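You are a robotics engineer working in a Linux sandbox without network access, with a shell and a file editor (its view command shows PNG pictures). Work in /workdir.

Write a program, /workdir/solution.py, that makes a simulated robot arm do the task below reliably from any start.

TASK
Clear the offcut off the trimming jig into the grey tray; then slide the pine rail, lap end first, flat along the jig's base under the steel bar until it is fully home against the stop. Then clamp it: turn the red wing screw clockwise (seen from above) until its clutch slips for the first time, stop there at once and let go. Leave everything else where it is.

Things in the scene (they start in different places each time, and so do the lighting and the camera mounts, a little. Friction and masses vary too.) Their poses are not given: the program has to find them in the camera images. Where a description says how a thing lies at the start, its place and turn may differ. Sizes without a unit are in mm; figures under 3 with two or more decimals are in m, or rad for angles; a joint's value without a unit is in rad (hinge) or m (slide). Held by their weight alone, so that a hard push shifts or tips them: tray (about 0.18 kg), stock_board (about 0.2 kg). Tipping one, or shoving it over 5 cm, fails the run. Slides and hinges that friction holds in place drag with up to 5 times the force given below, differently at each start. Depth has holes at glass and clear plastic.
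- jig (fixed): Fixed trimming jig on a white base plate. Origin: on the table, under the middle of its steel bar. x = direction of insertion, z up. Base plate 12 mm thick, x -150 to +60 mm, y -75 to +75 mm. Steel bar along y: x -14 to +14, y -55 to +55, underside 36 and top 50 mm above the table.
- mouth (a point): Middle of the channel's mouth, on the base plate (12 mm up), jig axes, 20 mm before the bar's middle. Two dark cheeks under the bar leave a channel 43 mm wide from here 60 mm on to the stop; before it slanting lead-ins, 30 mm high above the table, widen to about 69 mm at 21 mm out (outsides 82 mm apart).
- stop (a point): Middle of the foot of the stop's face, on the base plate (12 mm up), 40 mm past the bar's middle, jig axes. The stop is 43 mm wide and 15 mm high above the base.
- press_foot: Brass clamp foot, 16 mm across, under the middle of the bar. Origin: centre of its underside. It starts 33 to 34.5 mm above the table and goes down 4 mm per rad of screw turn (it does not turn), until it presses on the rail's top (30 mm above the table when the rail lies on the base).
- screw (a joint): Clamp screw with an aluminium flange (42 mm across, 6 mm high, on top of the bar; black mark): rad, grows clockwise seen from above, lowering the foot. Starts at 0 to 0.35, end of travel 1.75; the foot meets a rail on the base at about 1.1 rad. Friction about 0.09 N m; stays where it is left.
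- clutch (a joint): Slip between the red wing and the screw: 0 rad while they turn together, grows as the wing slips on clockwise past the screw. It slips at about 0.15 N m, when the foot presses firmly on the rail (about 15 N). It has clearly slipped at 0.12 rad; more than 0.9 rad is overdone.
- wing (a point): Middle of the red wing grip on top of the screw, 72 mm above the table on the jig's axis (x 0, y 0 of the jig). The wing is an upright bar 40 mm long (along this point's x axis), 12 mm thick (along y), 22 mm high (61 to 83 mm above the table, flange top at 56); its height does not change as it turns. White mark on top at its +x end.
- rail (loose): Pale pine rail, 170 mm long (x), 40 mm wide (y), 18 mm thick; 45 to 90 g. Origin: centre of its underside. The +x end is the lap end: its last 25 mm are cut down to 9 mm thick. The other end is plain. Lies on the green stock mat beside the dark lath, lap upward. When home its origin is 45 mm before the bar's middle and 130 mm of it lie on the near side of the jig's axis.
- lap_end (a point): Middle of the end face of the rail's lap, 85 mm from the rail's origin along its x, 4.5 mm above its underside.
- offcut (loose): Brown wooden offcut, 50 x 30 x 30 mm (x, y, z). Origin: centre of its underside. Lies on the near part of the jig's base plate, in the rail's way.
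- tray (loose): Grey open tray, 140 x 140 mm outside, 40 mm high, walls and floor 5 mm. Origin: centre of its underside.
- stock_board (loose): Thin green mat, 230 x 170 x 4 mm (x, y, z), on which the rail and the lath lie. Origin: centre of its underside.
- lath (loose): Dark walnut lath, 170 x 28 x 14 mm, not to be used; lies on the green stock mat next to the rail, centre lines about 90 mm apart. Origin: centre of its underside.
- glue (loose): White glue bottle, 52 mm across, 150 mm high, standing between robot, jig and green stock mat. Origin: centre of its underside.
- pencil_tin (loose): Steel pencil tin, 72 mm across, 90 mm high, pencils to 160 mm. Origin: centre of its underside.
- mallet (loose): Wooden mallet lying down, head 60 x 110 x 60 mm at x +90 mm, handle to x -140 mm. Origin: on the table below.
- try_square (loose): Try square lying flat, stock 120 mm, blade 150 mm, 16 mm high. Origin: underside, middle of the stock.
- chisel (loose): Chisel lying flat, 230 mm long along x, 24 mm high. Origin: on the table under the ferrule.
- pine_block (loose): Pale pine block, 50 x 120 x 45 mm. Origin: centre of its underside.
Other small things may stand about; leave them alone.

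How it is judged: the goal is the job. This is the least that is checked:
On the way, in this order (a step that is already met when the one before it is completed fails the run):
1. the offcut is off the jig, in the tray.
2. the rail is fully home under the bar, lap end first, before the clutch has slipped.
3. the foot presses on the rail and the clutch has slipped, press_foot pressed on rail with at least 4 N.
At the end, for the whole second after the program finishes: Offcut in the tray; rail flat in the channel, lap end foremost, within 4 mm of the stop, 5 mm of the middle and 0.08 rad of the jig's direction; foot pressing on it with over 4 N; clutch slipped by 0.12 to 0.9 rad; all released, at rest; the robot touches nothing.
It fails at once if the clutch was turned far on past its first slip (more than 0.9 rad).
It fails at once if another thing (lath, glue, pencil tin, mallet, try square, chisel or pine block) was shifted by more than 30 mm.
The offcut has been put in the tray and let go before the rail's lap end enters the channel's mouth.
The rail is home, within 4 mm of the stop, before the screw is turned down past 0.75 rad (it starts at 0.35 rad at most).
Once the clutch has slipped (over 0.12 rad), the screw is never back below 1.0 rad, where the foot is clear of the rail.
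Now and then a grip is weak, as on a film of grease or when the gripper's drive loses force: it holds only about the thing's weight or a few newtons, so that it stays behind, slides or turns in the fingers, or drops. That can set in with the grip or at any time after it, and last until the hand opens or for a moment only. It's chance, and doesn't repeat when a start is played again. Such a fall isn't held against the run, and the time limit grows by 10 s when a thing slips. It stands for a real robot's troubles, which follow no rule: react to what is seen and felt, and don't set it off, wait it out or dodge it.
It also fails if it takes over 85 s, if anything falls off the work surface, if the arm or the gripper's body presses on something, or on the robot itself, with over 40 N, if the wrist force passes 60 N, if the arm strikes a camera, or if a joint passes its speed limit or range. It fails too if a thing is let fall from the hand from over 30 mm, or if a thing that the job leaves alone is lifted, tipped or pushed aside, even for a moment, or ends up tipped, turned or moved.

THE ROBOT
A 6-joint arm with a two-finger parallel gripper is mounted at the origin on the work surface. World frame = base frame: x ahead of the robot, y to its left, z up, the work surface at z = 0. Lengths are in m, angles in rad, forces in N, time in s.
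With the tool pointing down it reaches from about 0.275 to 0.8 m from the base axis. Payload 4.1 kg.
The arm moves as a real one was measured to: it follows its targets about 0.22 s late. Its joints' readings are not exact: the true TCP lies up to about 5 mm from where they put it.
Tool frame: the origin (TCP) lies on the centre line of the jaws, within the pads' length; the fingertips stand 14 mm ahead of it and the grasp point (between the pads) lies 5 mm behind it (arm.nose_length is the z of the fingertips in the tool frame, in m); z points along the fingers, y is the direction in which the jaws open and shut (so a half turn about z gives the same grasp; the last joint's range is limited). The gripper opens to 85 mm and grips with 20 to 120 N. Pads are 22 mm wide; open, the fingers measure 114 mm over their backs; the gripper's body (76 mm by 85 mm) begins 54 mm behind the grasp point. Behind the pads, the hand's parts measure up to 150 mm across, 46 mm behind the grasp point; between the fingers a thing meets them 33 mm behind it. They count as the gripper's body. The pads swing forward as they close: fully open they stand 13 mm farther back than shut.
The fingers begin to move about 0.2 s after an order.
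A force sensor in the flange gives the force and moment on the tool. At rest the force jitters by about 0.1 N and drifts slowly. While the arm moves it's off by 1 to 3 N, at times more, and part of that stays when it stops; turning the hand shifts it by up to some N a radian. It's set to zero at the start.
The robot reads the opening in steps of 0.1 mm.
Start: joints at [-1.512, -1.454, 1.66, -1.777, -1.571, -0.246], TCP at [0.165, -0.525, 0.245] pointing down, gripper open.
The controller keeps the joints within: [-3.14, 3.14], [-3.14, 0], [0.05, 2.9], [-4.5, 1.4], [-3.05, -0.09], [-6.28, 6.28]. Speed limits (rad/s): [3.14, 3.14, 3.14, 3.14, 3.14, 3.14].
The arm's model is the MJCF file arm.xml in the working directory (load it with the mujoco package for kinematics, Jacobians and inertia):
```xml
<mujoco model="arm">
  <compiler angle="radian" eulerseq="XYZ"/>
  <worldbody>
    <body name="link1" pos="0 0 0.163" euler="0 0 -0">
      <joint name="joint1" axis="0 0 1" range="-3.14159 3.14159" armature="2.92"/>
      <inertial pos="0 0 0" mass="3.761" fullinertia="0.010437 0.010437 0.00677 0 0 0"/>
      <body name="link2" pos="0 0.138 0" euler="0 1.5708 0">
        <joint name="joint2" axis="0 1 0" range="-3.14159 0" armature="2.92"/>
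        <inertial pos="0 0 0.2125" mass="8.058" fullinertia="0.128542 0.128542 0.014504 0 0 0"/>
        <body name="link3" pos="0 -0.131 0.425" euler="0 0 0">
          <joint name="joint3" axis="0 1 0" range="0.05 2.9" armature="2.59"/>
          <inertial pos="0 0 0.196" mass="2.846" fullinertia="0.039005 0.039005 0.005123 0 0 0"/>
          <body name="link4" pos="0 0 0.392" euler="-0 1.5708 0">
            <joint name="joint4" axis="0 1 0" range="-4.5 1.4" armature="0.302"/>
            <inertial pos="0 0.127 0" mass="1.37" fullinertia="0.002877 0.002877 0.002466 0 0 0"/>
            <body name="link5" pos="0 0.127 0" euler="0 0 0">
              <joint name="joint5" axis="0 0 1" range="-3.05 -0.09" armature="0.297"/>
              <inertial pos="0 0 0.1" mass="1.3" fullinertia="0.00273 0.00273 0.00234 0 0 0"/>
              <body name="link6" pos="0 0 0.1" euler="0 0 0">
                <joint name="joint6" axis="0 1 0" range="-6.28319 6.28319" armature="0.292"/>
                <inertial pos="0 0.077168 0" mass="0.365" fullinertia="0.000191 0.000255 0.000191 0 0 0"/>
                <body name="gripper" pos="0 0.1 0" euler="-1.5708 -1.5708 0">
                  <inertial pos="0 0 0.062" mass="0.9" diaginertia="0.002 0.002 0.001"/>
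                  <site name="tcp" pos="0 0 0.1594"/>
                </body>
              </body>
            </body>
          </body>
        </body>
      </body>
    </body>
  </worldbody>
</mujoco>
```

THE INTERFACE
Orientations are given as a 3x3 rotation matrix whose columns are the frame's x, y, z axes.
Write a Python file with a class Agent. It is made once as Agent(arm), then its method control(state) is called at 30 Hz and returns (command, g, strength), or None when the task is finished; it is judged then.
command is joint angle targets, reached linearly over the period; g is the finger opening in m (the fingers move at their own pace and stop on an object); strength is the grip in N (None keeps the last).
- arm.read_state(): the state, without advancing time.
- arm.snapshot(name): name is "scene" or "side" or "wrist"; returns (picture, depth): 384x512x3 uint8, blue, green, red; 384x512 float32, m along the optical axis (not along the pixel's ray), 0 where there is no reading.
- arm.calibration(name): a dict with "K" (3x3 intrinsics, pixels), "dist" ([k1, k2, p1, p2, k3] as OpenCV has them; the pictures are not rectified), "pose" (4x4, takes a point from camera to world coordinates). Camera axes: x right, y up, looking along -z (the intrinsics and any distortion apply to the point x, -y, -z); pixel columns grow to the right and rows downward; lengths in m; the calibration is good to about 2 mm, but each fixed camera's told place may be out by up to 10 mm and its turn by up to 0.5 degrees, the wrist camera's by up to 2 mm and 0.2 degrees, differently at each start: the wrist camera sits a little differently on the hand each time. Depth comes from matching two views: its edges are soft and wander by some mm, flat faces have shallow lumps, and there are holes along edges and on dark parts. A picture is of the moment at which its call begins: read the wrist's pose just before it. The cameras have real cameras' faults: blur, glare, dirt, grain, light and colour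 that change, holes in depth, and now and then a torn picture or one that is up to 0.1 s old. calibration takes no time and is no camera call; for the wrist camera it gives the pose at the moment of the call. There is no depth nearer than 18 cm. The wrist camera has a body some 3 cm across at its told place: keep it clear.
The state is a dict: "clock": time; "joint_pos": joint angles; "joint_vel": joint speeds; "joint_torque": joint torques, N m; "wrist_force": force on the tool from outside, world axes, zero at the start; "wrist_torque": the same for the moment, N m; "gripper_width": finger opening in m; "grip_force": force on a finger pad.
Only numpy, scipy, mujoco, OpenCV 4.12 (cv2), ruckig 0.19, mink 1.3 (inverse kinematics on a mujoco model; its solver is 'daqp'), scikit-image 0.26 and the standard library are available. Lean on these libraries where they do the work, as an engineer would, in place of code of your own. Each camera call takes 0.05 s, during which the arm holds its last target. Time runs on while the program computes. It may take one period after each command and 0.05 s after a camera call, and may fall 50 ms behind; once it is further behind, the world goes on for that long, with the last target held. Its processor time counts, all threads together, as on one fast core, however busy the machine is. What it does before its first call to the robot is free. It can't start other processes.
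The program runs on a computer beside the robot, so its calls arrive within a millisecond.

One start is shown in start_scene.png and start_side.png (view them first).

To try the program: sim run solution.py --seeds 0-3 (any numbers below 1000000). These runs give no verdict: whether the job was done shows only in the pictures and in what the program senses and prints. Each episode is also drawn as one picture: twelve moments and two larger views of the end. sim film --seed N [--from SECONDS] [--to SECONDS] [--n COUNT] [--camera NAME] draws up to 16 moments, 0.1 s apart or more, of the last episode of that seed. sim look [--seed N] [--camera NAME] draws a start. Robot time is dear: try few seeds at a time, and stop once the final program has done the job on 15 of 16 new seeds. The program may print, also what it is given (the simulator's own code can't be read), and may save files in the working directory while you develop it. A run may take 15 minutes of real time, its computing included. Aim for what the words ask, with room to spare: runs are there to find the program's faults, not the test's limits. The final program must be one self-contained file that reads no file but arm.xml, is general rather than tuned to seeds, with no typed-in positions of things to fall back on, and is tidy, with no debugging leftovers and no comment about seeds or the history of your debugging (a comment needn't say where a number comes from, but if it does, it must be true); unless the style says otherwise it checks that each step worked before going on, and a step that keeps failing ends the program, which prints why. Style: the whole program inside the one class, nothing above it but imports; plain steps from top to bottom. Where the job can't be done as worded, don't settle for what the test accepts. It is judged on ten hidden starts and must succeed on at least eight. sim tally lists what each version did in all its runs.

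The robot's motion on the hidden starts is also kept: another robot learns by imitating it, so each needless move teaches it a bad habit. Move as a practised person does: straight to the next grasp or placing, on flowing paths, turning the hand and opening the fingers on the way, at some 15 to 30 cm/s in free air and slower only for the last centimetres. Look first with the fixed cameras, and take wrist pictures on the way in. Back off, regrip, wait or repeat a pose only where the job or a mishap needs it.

```bash
cd /workdir; ls -la; sim --help; nproc; python -V
```

View /workdir/start_scene.png

View /workdir/start_side.png

```text
total 556
drwxr-xr-x  3 agent agent   4096 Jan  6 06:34 .
drwxr-xr-x 23 root  root    4096 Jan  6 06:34 ..
-rw-r--r--  1 agent agent   1908 Jan  1  1970 arm.xml
drwxr-xr-x  2 agent agent   4096 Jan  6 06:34 pics
-rw-r--r--  1 agent agent 276550 Jan  1  1970 start_scene.png
-rw-r--r--  1 agent agent 273538 Jan  1  1970 start_side.png
usage: sim [-h] {run,look,film,tally} ...

positional arguments:
  {run,look,film,tally}

options:
  -h, --help            show this help message and exit
4
Python 3.13.15
```

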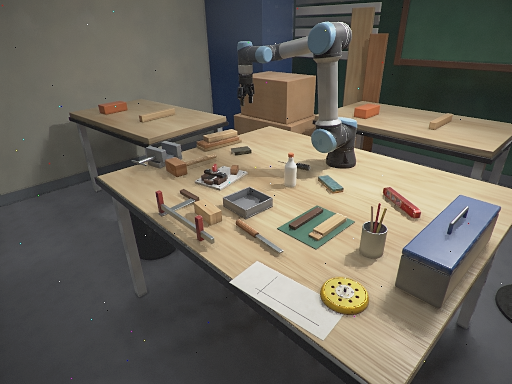

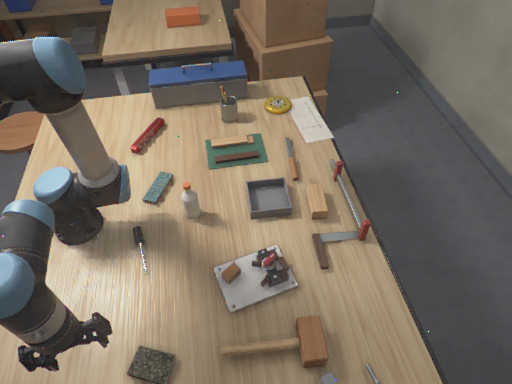

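```bash
cd /workdir; for c in run look film tally; do sim $c --help; done; ls pics; cat arm.xml | head -5
cat > cap.py <<'E'
import numpy as np, pickle, os
class Agent:
    def __init__(s, arm):
        s.arm=arm
        d={}
        for n in ['scene','side','wrist']:
            d[n]=[arm.snapshot(n) for _ in range(3)]
            d[n+'_cal']=arm.calibration(n)
        d['state']=arm.read_state()
        print(d['state'], [d[n+'_cal'] for n in ['scene','side','wrist']], [a for a in dir(arm) if a[0]!='_'], arm.nose_length)
        import time
        os.makedirs('cap',exist_ok=True)
        pickle.dump(d,open('cap/%d.pkl'%time.time_ns(),'wb'))
    def control(s,st): return None
E
sim run cap.py --seeds 0-1; ls cap pics
```

```text
usage: sim run [-h] [--seeds SEEDS] [--film] program

positional arguments:
  program

options:
  -h, --help     show this help message and exit
  --seeds SEEDS
  --film
usage: sim look [-h] [--seed SEED] [--camera CAMERA]

options:
  -h, --help       show this help message and exit
  --seed SEED
  --camera CAMERA
usage: sim film [-h] [--seed SEED] [--from START] [--to STOP] [--n N]
                [--camera CAMERA]

options:
  -h, --help       show this help message and exit
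  --seed SEED
  --from START
  --to STOP
  --n N
  --camera CAMERA
usage: sim tally [-h] [program]

positional arguments:
  program

options:
  -h, --help  show this help message and exit
<mujoco model="arm">
  <compiler angle="radian" eulerseq="XYZ"/>
  <worldbody>
    <body name="link1" pos="0 0 0.163" euler="0 0 -0">
      <joint name="joint1" axis="0 0 1" range="-3.14159 3.14159" armature="2.92"/>
seed 0: ran (1.75 s)
  peaks (forces smoothed over 0.04 s; joint_speed as a share of its limit): {'wrist_N': 0.02, 'joint_speed': 0.0}
  printed:
    {'clock': 0.45, 'joint_pos': array([-1.512096, -1.4535  ,  1.659996, -1.777296, -1.5708  , -0.246096]), 'joint_vel': array([-0.0001791 ,  0.00028495,  0.00215352, -0.00028838,  0.00067679,
           -0.00020171]), 'joint_torque': array([ 1.05623332e-02, -2.76170503e+01, -2.27086745e+01, -2.51746419e+00,
           -8.21525184e-03, -8.47252322e-03]), 'wrist_force': array([ 0.12605441, -0.07177459,  0.13248492]), 'wrist_torque': array([ 0.00073343,  0.00412656, -0.01471163]), 'grip_force': 0.0, 'gripper_width': 0.08535} [{'K': array([[330.88,   0.  , 255.5 ],
           [  0.  , 330.88, 191.5 ],
           [  0.  ,   0.  ,   1.  ]]), 'dist': array([-0.,  0.,  0.,  0.,  0.]), 'pose': array([[-0.73112157, -0.30672028,  0.60941276,  1.3699738 ],
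           [ 0.68214836, -0.34384936,  0.64532258,  0.84754522],
           [ 0.01161267,  0.88751917,  0.46062442,  0.66562998],
           [ 0.        ,  0.        ,  0.        ,  1.        ]])}, {'K': array([[368.656,   0.   , 255.5  ],
           [  0.   , 368.656, 191.5  ],
           [  0.   ,   0.   ,   1.   ]]), 'dist': array([-0.,  0.,  0.,  0.,  0.]), 'pose': array([[ 0.99241013,  0.08911628, -0.0847374 ,  0.48852154],
           [-0.122951  ,  0.7318288 , -0.67030564, -0.81761772],
           [ 0.00227812,  0.67563666,  0.73723125,  0.95932613],
           [ 0.        ,  0.        ,  0.        ,  1.        ]])}, {'K': array([[354.504,   0.   , 257.468],
           [  0.   , 354.504, 194.596],
           [  0.   ,   0.   ,   1.   ]]), 'dist': array([0.1049, 0.    , 0.    , 0.    , 0.    ]), 'pose': array([[-9.54259031e-01,  2.86760716e-01,  8.46049233e-02,
             1.98976693e-01],
           [-2.98980628e-01, -9.15759382e-01, -2.68319471e-01,
            -5.88554769e-01],
           [ 5.34268616e-04, -2.81341512e-01,  9.59607560e-01,
             3.72763758e-01],
           [ 0.00000000e+00,  0.00000000e+00,  0.00000000e+00,
             1.00000000e+00]])}] ['IKError', 'calibration', 'nose_length', 'read_state', 'snapshot'] 0.014
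seed 1: ran (1.75 s)
  peaks (forces smoothed over 0.04 s; joint_speed as a share of its limit): {'wrist_N': 0.02, 'joint_speed': 0.0}
  printed:
    {'clock': 0.45, 'joint_pos': array([-1.512108, -1.4535  ,  1.659996, -1.777296, -1.5708  , -0.246096]), 'joint_vel': array([ 2.70555248e-04,  8.01632061e-04,  1.01376404e-03, -4.36101598e-05,
            1.31113101e-03, -2.33441621e-04]), 'joint_torque': array([ 2.85339321e-03, -2.76217486e+01, -2.27124685e+01, -2.52492169e+00,
            6.15199483e-04,  8.12463099e-03]), 'wrist_force': array([-0.0168138 ,  0.00354289,  0.29105822]), 'wrist_torque': array([-0.01666023,  0.00525986, -0.00467201]), 'grip_force': 0.0, 'gripper_width': 0.08535} [{'K': array([[330.88,   0.  , 255.5 ],
           [  0.  , 330.88, 191.5 ],
           [  0.  ,   0.  ,   1.  ]]), 'dist': array([-0.,  0.,  0.,  0.,  0.]), 'pose': array([[-0.71979387, -0.30669976,  0.62276163,  1.37449768],
           [ 0.69414421, -0.32805379,  0.64073749,  0.82729984],
           [ 0.00778528,  0.89348529,  0.44902496,  0.62342457],
           [ 0.        ,  0.        ,  0.        ,  1.        ]])}, {'K': array([[368.656,   0.   , 255.5  ],
           [  0.   , 368.656, 191.5  ],
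           [  0.   ,   0.   ,   1.   ]]), 'dist': array([-0.,  0.,  0.,  0.,  0.]), 'pose': array([[ 0.9884054 ,  0.12573658, -0.08511798,  0.48819983],
           [-0.15044948,  0.73537378, -0.66074985, -0.80370462],
           [-0.0204869 ,  0.66589468,  0.74576442,  0.97422518],
           [ 0.        ,  0.        ,  0.        ,  1.        ]])}, {'K': array([[354.504,   0.   , 257.468],
           [  0.   , 354.504, 194.596],
           [  0.   ,   0.   ,   1.   ]]), 'dist': array([0.1049, 0.    , 0.    , 0.    , 0.    ]), 'pose': array([[-9.54259031e-01,  2.86760716e-01,  8.46049233e-02,
             1.98978970e-01],
           [-2.98980628e-01, -9.15759382e-01, -2.68319471e-01,
            -5.88554307e-01],
           [ 5.34268616e-04, -2.81341512e-01,  9.59607560e-01,
             3.72763936e-01],
           [ 0.00000000e+00,  0.00000000e+00,  0.00000000e+00,
             1.00000000e+00]])}] ['IKError', 'calibration', 'nose_length', 'read_state', 'snapshot'] 0.014
2 run
cap:
1799217286806594041.pkl
1799217286889446545.pkl

pics:
```

```bash
cd /workdir; sed -i '/print(d/d' cap.py; sim run cap.py --seeds 2-11 | grep -c ran; cd cap; i=0; for f in $(ls *.pkl|sort); do mv $f s$i.pk; i=$((i+1)); done; ls; cd ..; sim look --seed 0; sim look --seed 0 --camera wrist; ls pics
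cat > v.py <<'E'
import pickle,numpy as np,cv2
def ortho(img,dep,cal,res=0.002):
    K=cal['K'];T=cal['pose']
    v,u=np.mgrid[:384,:512]
    P=np.stack([(u-K[0,2])/K[0,0]*dep,-(v-K[1,2])/K[1,1]*dep,-dep],-1)@T[:3,:3].T+T[:3,3]
    return P
ims=[]
for i in range(12):
    d=pickle.load(open(f'cap/s{i}.pk','rb'))
    ims.append(cv2.resize(d['side'][0][0][70:370,130:430],None,fx=1.6,fy=1.6,interpolation=cv2.INTER_CUBIC))
cv2.imwrite('a.png',np.vstack([np.hstack(ims[k*4:k*4+4]) for k in range(3)]))
d=pickle.load(open(f'cap/s0.pk','rb'))
o=[]
for n in ['scene','side','wrist']:
    im,dep=d[n][0]; P=ortho(im,dep,d[n+'_cal'])
    h=cv2.applyColorMap(np.clip((P[...,2]+.02)/.1*255,0,255).astype('u1'),cv2.COLORMAP_JET); h[dep==0]=0
    o.append(np.vstack([im,h]))
cv2.imwrite('b.png',cv2.resize(np.hstack(o),None,fx=1.3,fy=1.3))
E
python v.py
```

View /workdir/a.png

View /workdir/b.png

```text
10
s0.pk
s1.pk
s10.pk
s11.pk
s2.pk
s3.pk
s4.pk
s5.pk
s6.pk
s7.pk
s8.pk
s9.pk
picture: /workdir/pics/look_1.png
picture: /workdir/pics/look_2.png
look_1.png
look_2.png
```

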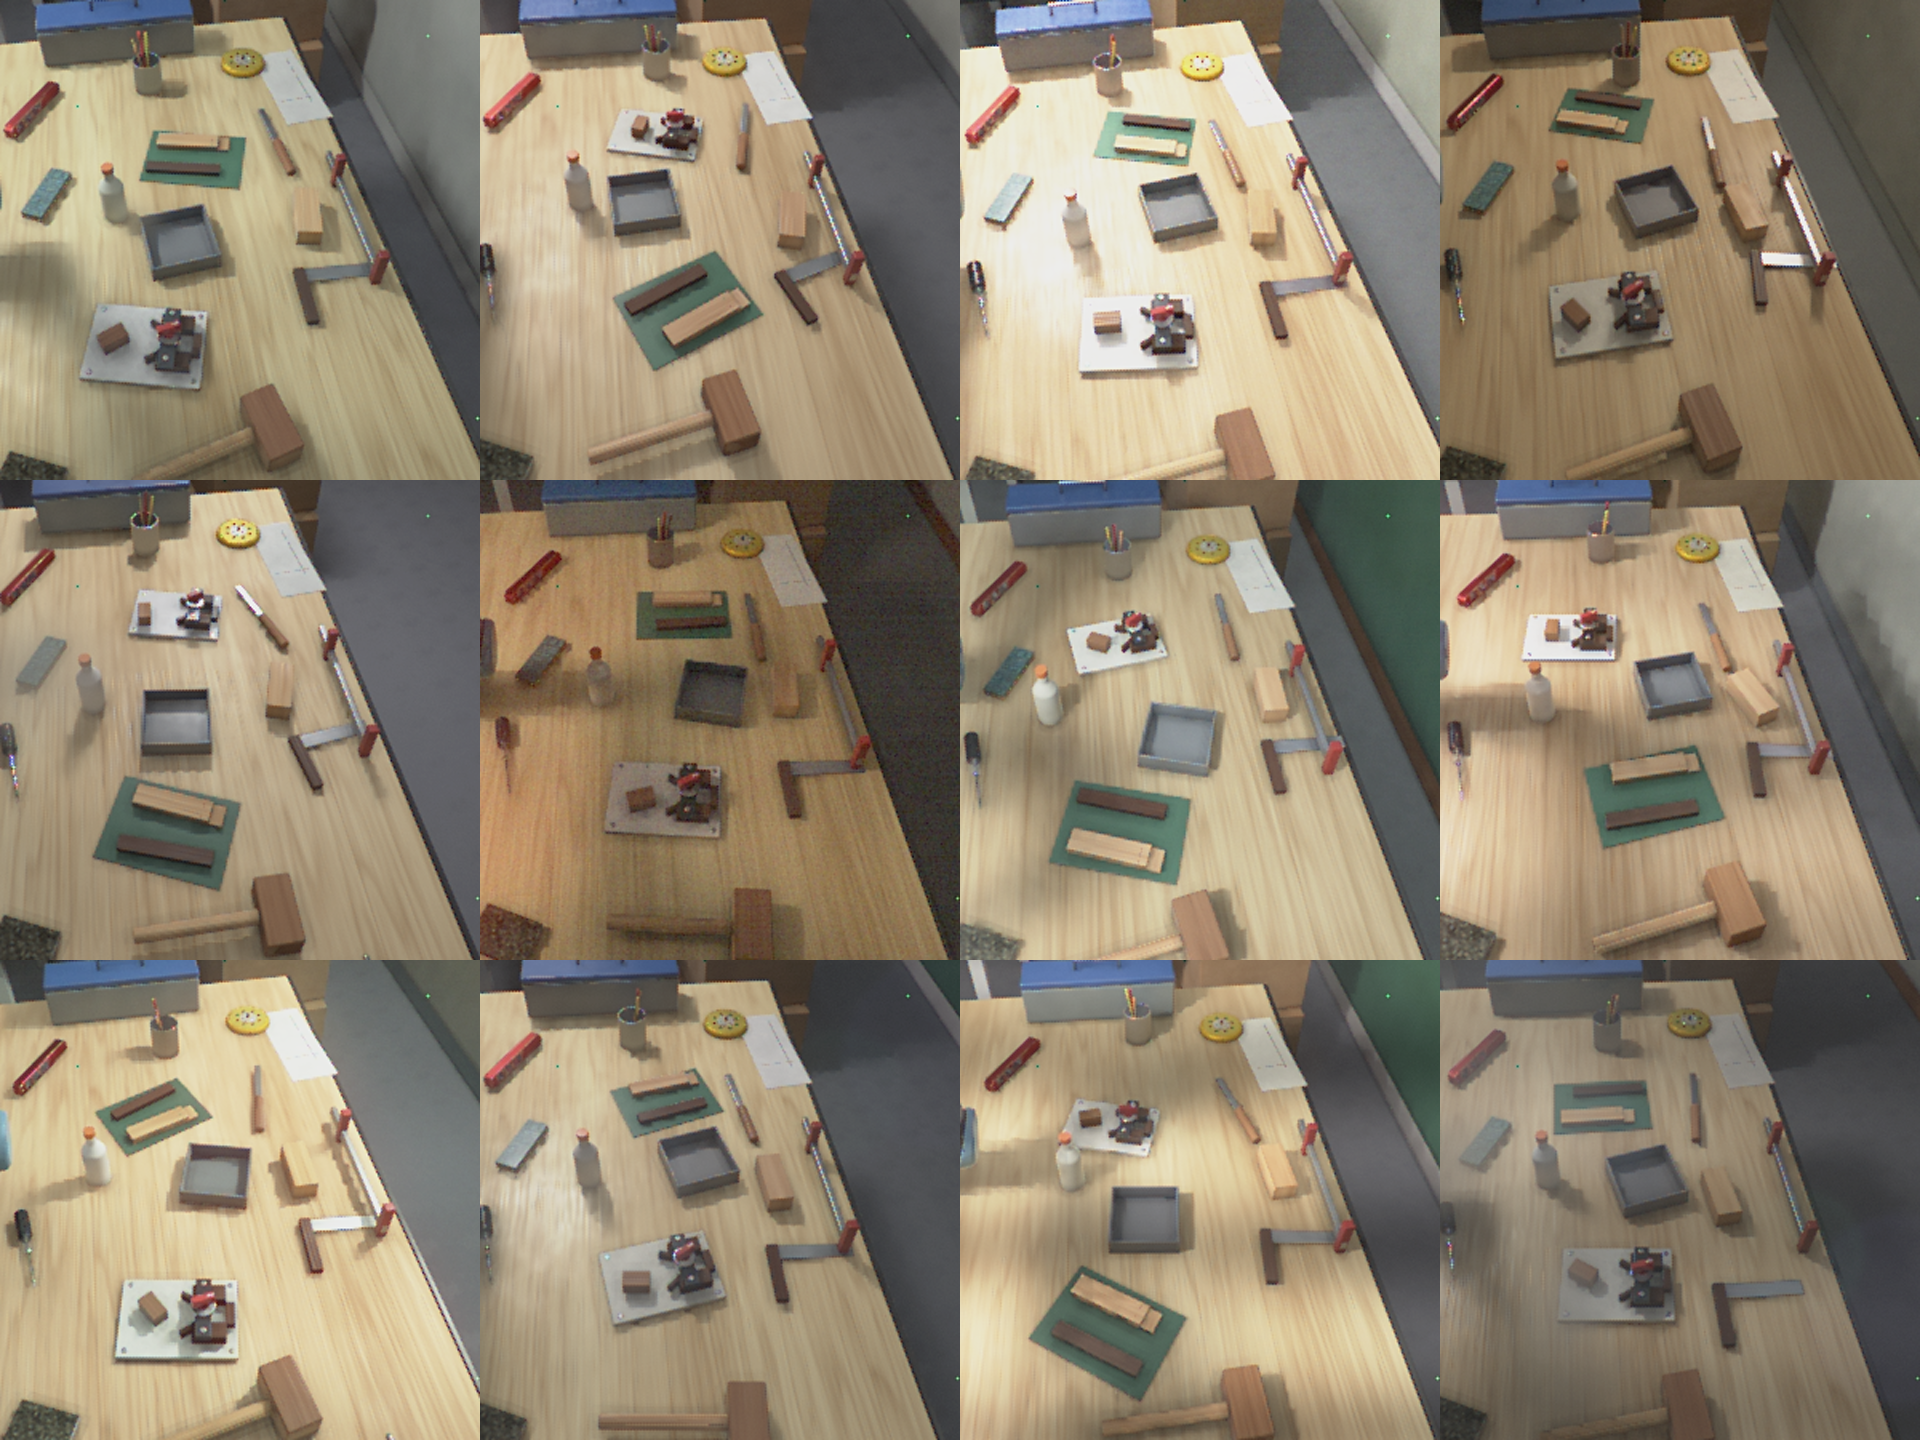

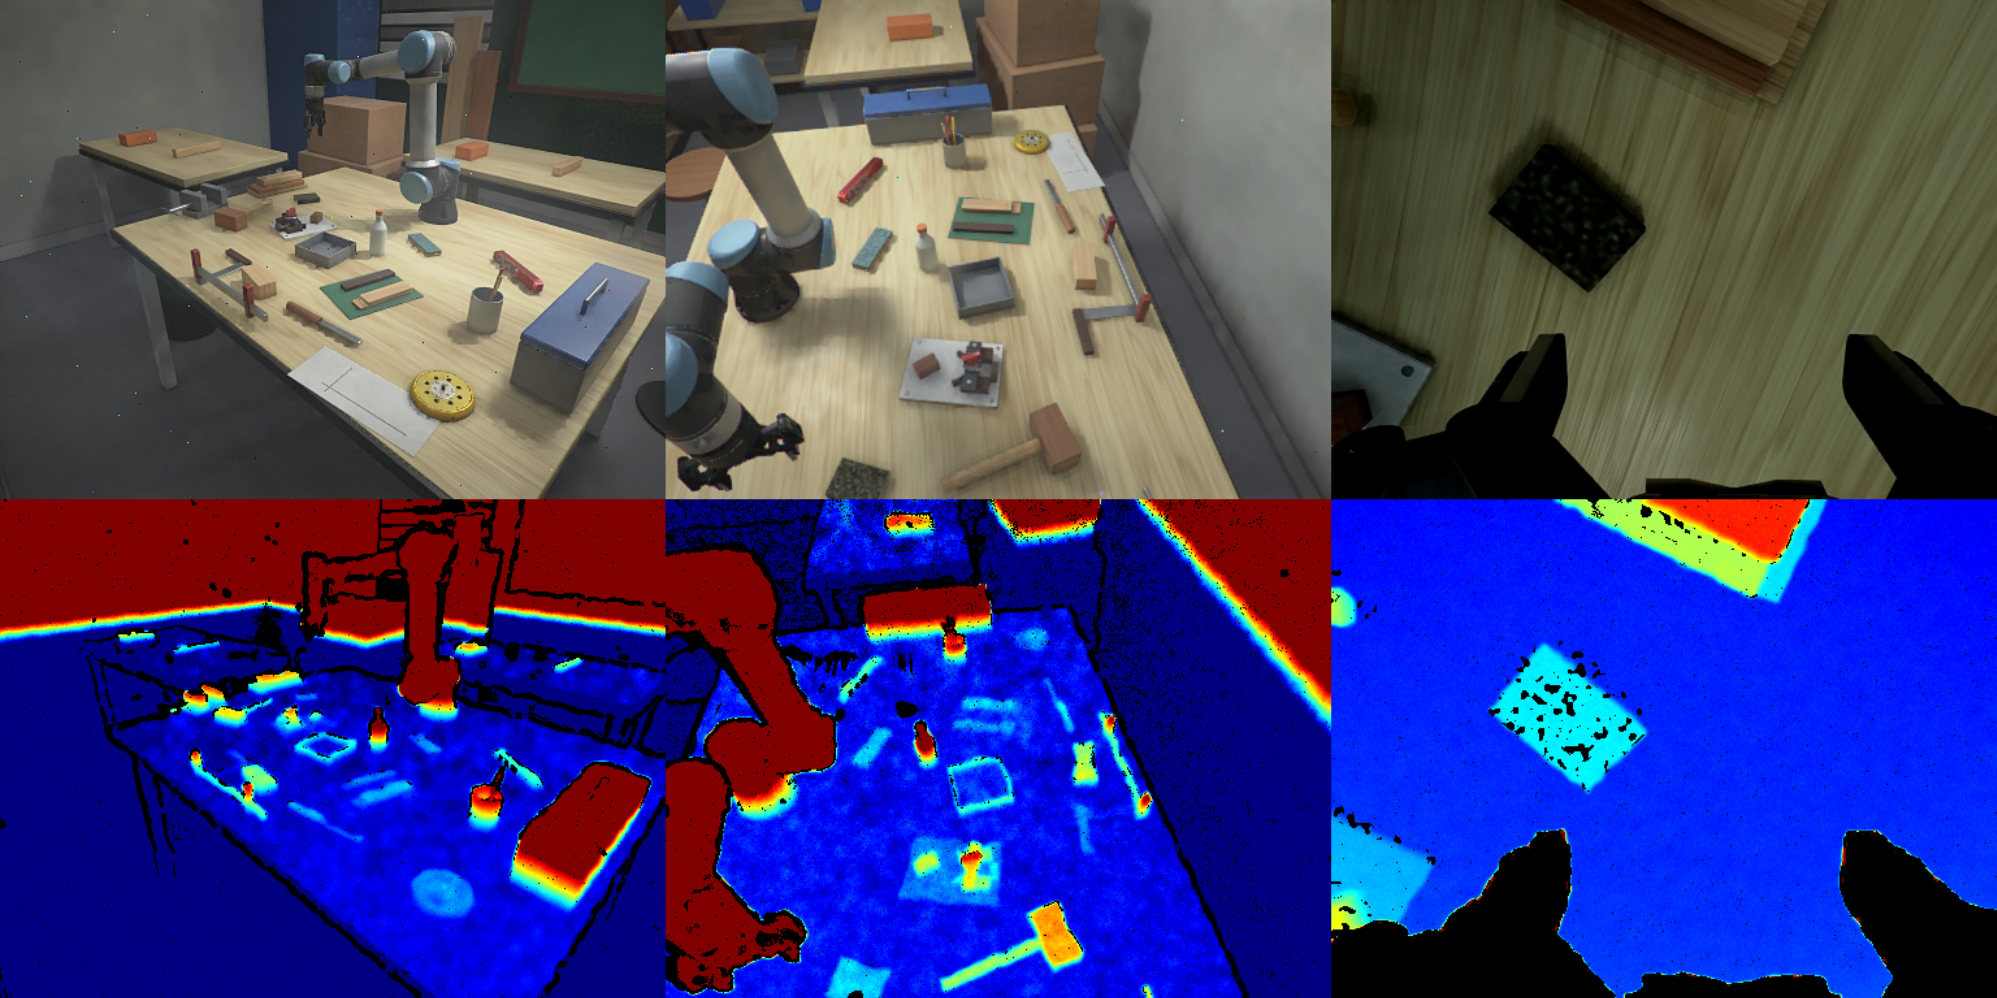

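```bash
cd /workdir; cat > v2.py <<'E'
import pickle,numpy as np,cv2
def top(img,cal,z,res=.0025):
    K=cal['K'];T=cal['pose']
    x,y=np.meshgrid(np.arange(.15,.85,res),np.arange(.55,-.55,-res))
    P=(np.stack([x,y,x*0+z],-1)-T[:3,3])@T[:3,:3]
    u=K[0,0]*P[...,0]/-P[...,2]+K[0,2]; v=K[1,1]*P[...,1]/P[...,2]+K[1,2]
    o=cv2.remap(img,u.astype('f4'),v.astype('f4'),cv2.INTER_CUBIC)
    o[20::40,::4]=0;o[::4,20::40]=0
    return o
for n in ['side','scene']:
  ims=[]
  for i in range(12):
    d=pickle.load(open(f'cap/s{i}.pk','rb'))
    ims.append(top(d[n][0][0],d[n+'_cal'],.01))
  cv2.imwrite(n+'.png',np.vstack([np.hstack(ims[k*6:k*6+6]) for k in range(2)]))
E
python v2.py
```

View /workdir/side.png

View /workdir/scene.png

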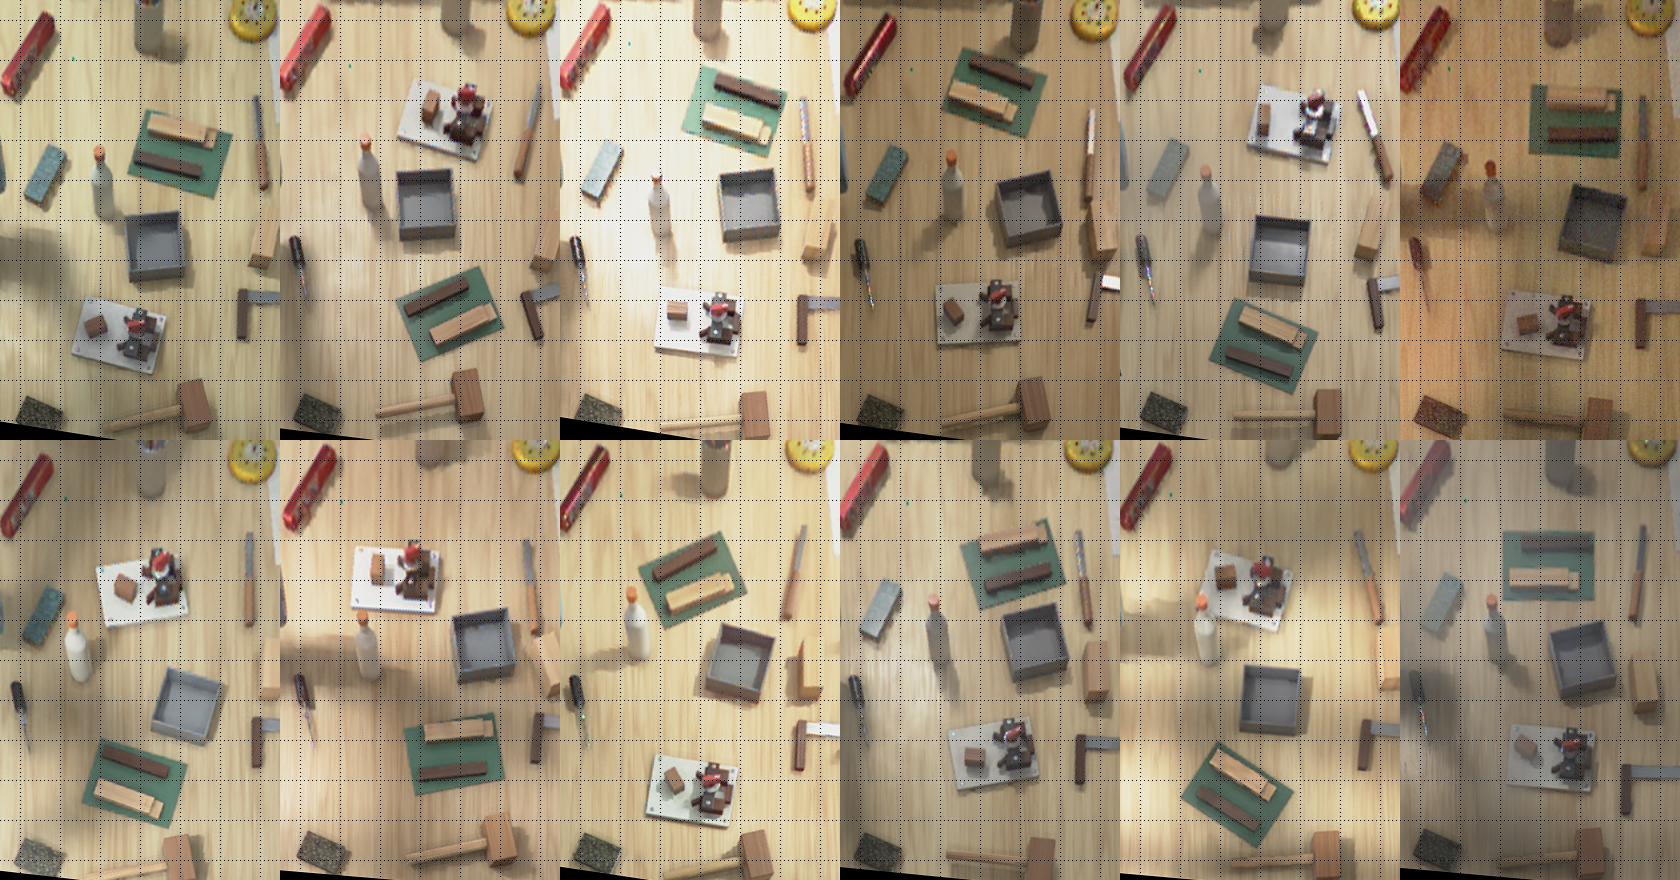

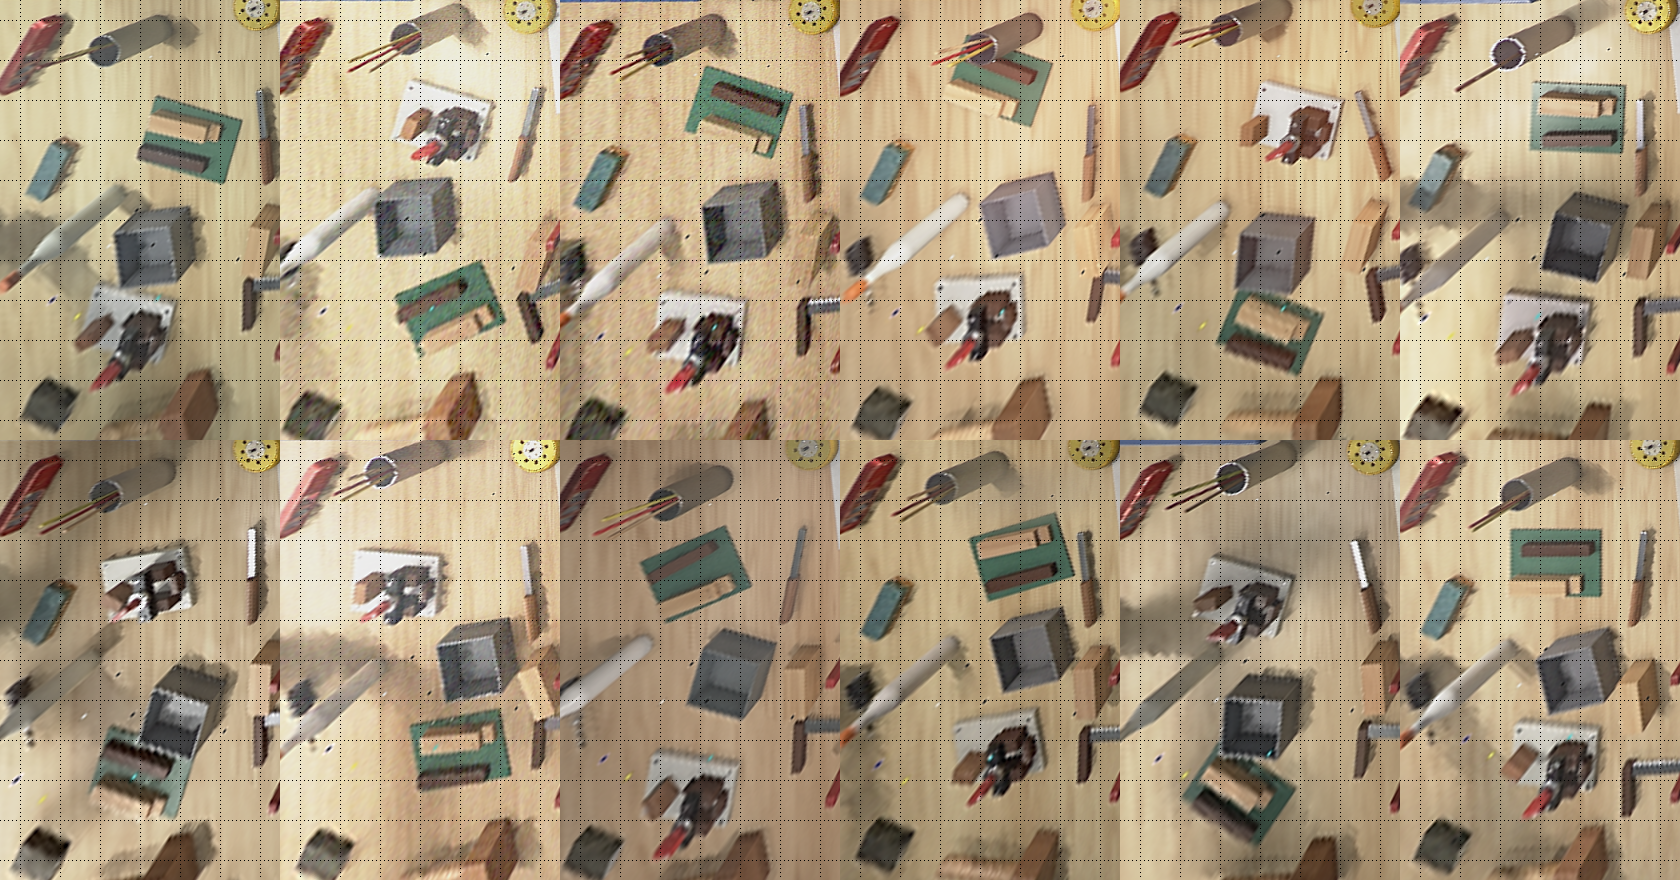

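```bash
cd /workdir; cat > v3.py <<'E'
import pickle,numpy as np,cv2
from v2 import top
rows=[]
for i in [0,2,3,5,6,7,9,11]:
    d=pickle.load(open(f'cap/s{i}.pk','rb'));cal=d['side_cal'];K=cal['K'];T=cal['pose']
    im=np.median([a[0] for a in d['side']],0).astype('f4'); dep=np.median([a[1] for a in d['side']],0)
    v,u=np.mgrid[:384,:512]
    P=np.stack([(u-K[0,2])/K[0,0]*dep,-(v-K[1,2])/K[1,1]*dep,-dep],-1)@T[:3,:3].T+T[:3,3]
    m=(dep>0)&(abs(P[...,2])<.03)&(np.hypot(P[...,0]-.4,P[...,1])<.5)
    for t in [.01,.006,.004]:
        A=np.c_[P[m][:,:2],np.ones(m.sum())];c=np.linalg.lstsq(A,P[m][:,2],rcond=None)[0]
        h=P[...,2]-P[...,:2]@c[:2]-c[2]; m2=m; m=(dep>0)&(abs(h)<t)&(np.hypot(P[...,0]-.4,P[...,1])<.5)
    print(i,c)
    h[dep==0]=0
    L=np.log(cv2.GaussianBlur(im,(0,0),.8)+8); L-=np.median(L[m],0)
    f=[(h/.06*255),128+(L[...,0]-L[...,2])*200,128+(L[...,1]-L[...,2])*200,170+L.mean(-1)*100]
    rows.append(np.vstack([top(cv2.applyColorMap(np.clip(a,0,255).astype('u1'),cv2.COLORMAP_TURBO),cal,.015,.003) for a in f]))
cv2.imwrite('a.png',np.hstack(rows))
E
python v3.py
```

View /workdir/a.png

```text
0 [-0.00196425 -0.00070774 -0.00700914]
2 [ 0.00216416  0.00555572 -0.00098388]
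3 [ 0.00257719 -0.00683844 -0.00544154]
5 [-0.0023806   0.00509534  0.00409308]
6 [-0.0020472  -0.00373225 -0.000991  ]
7 [ 0.00769665 -0.00109521 -0.0027273 ]
9 [-0.00266253  0.00754032 -0.0032519 ]
11 [-0.00296597  0.0072276   0.00920289]
```

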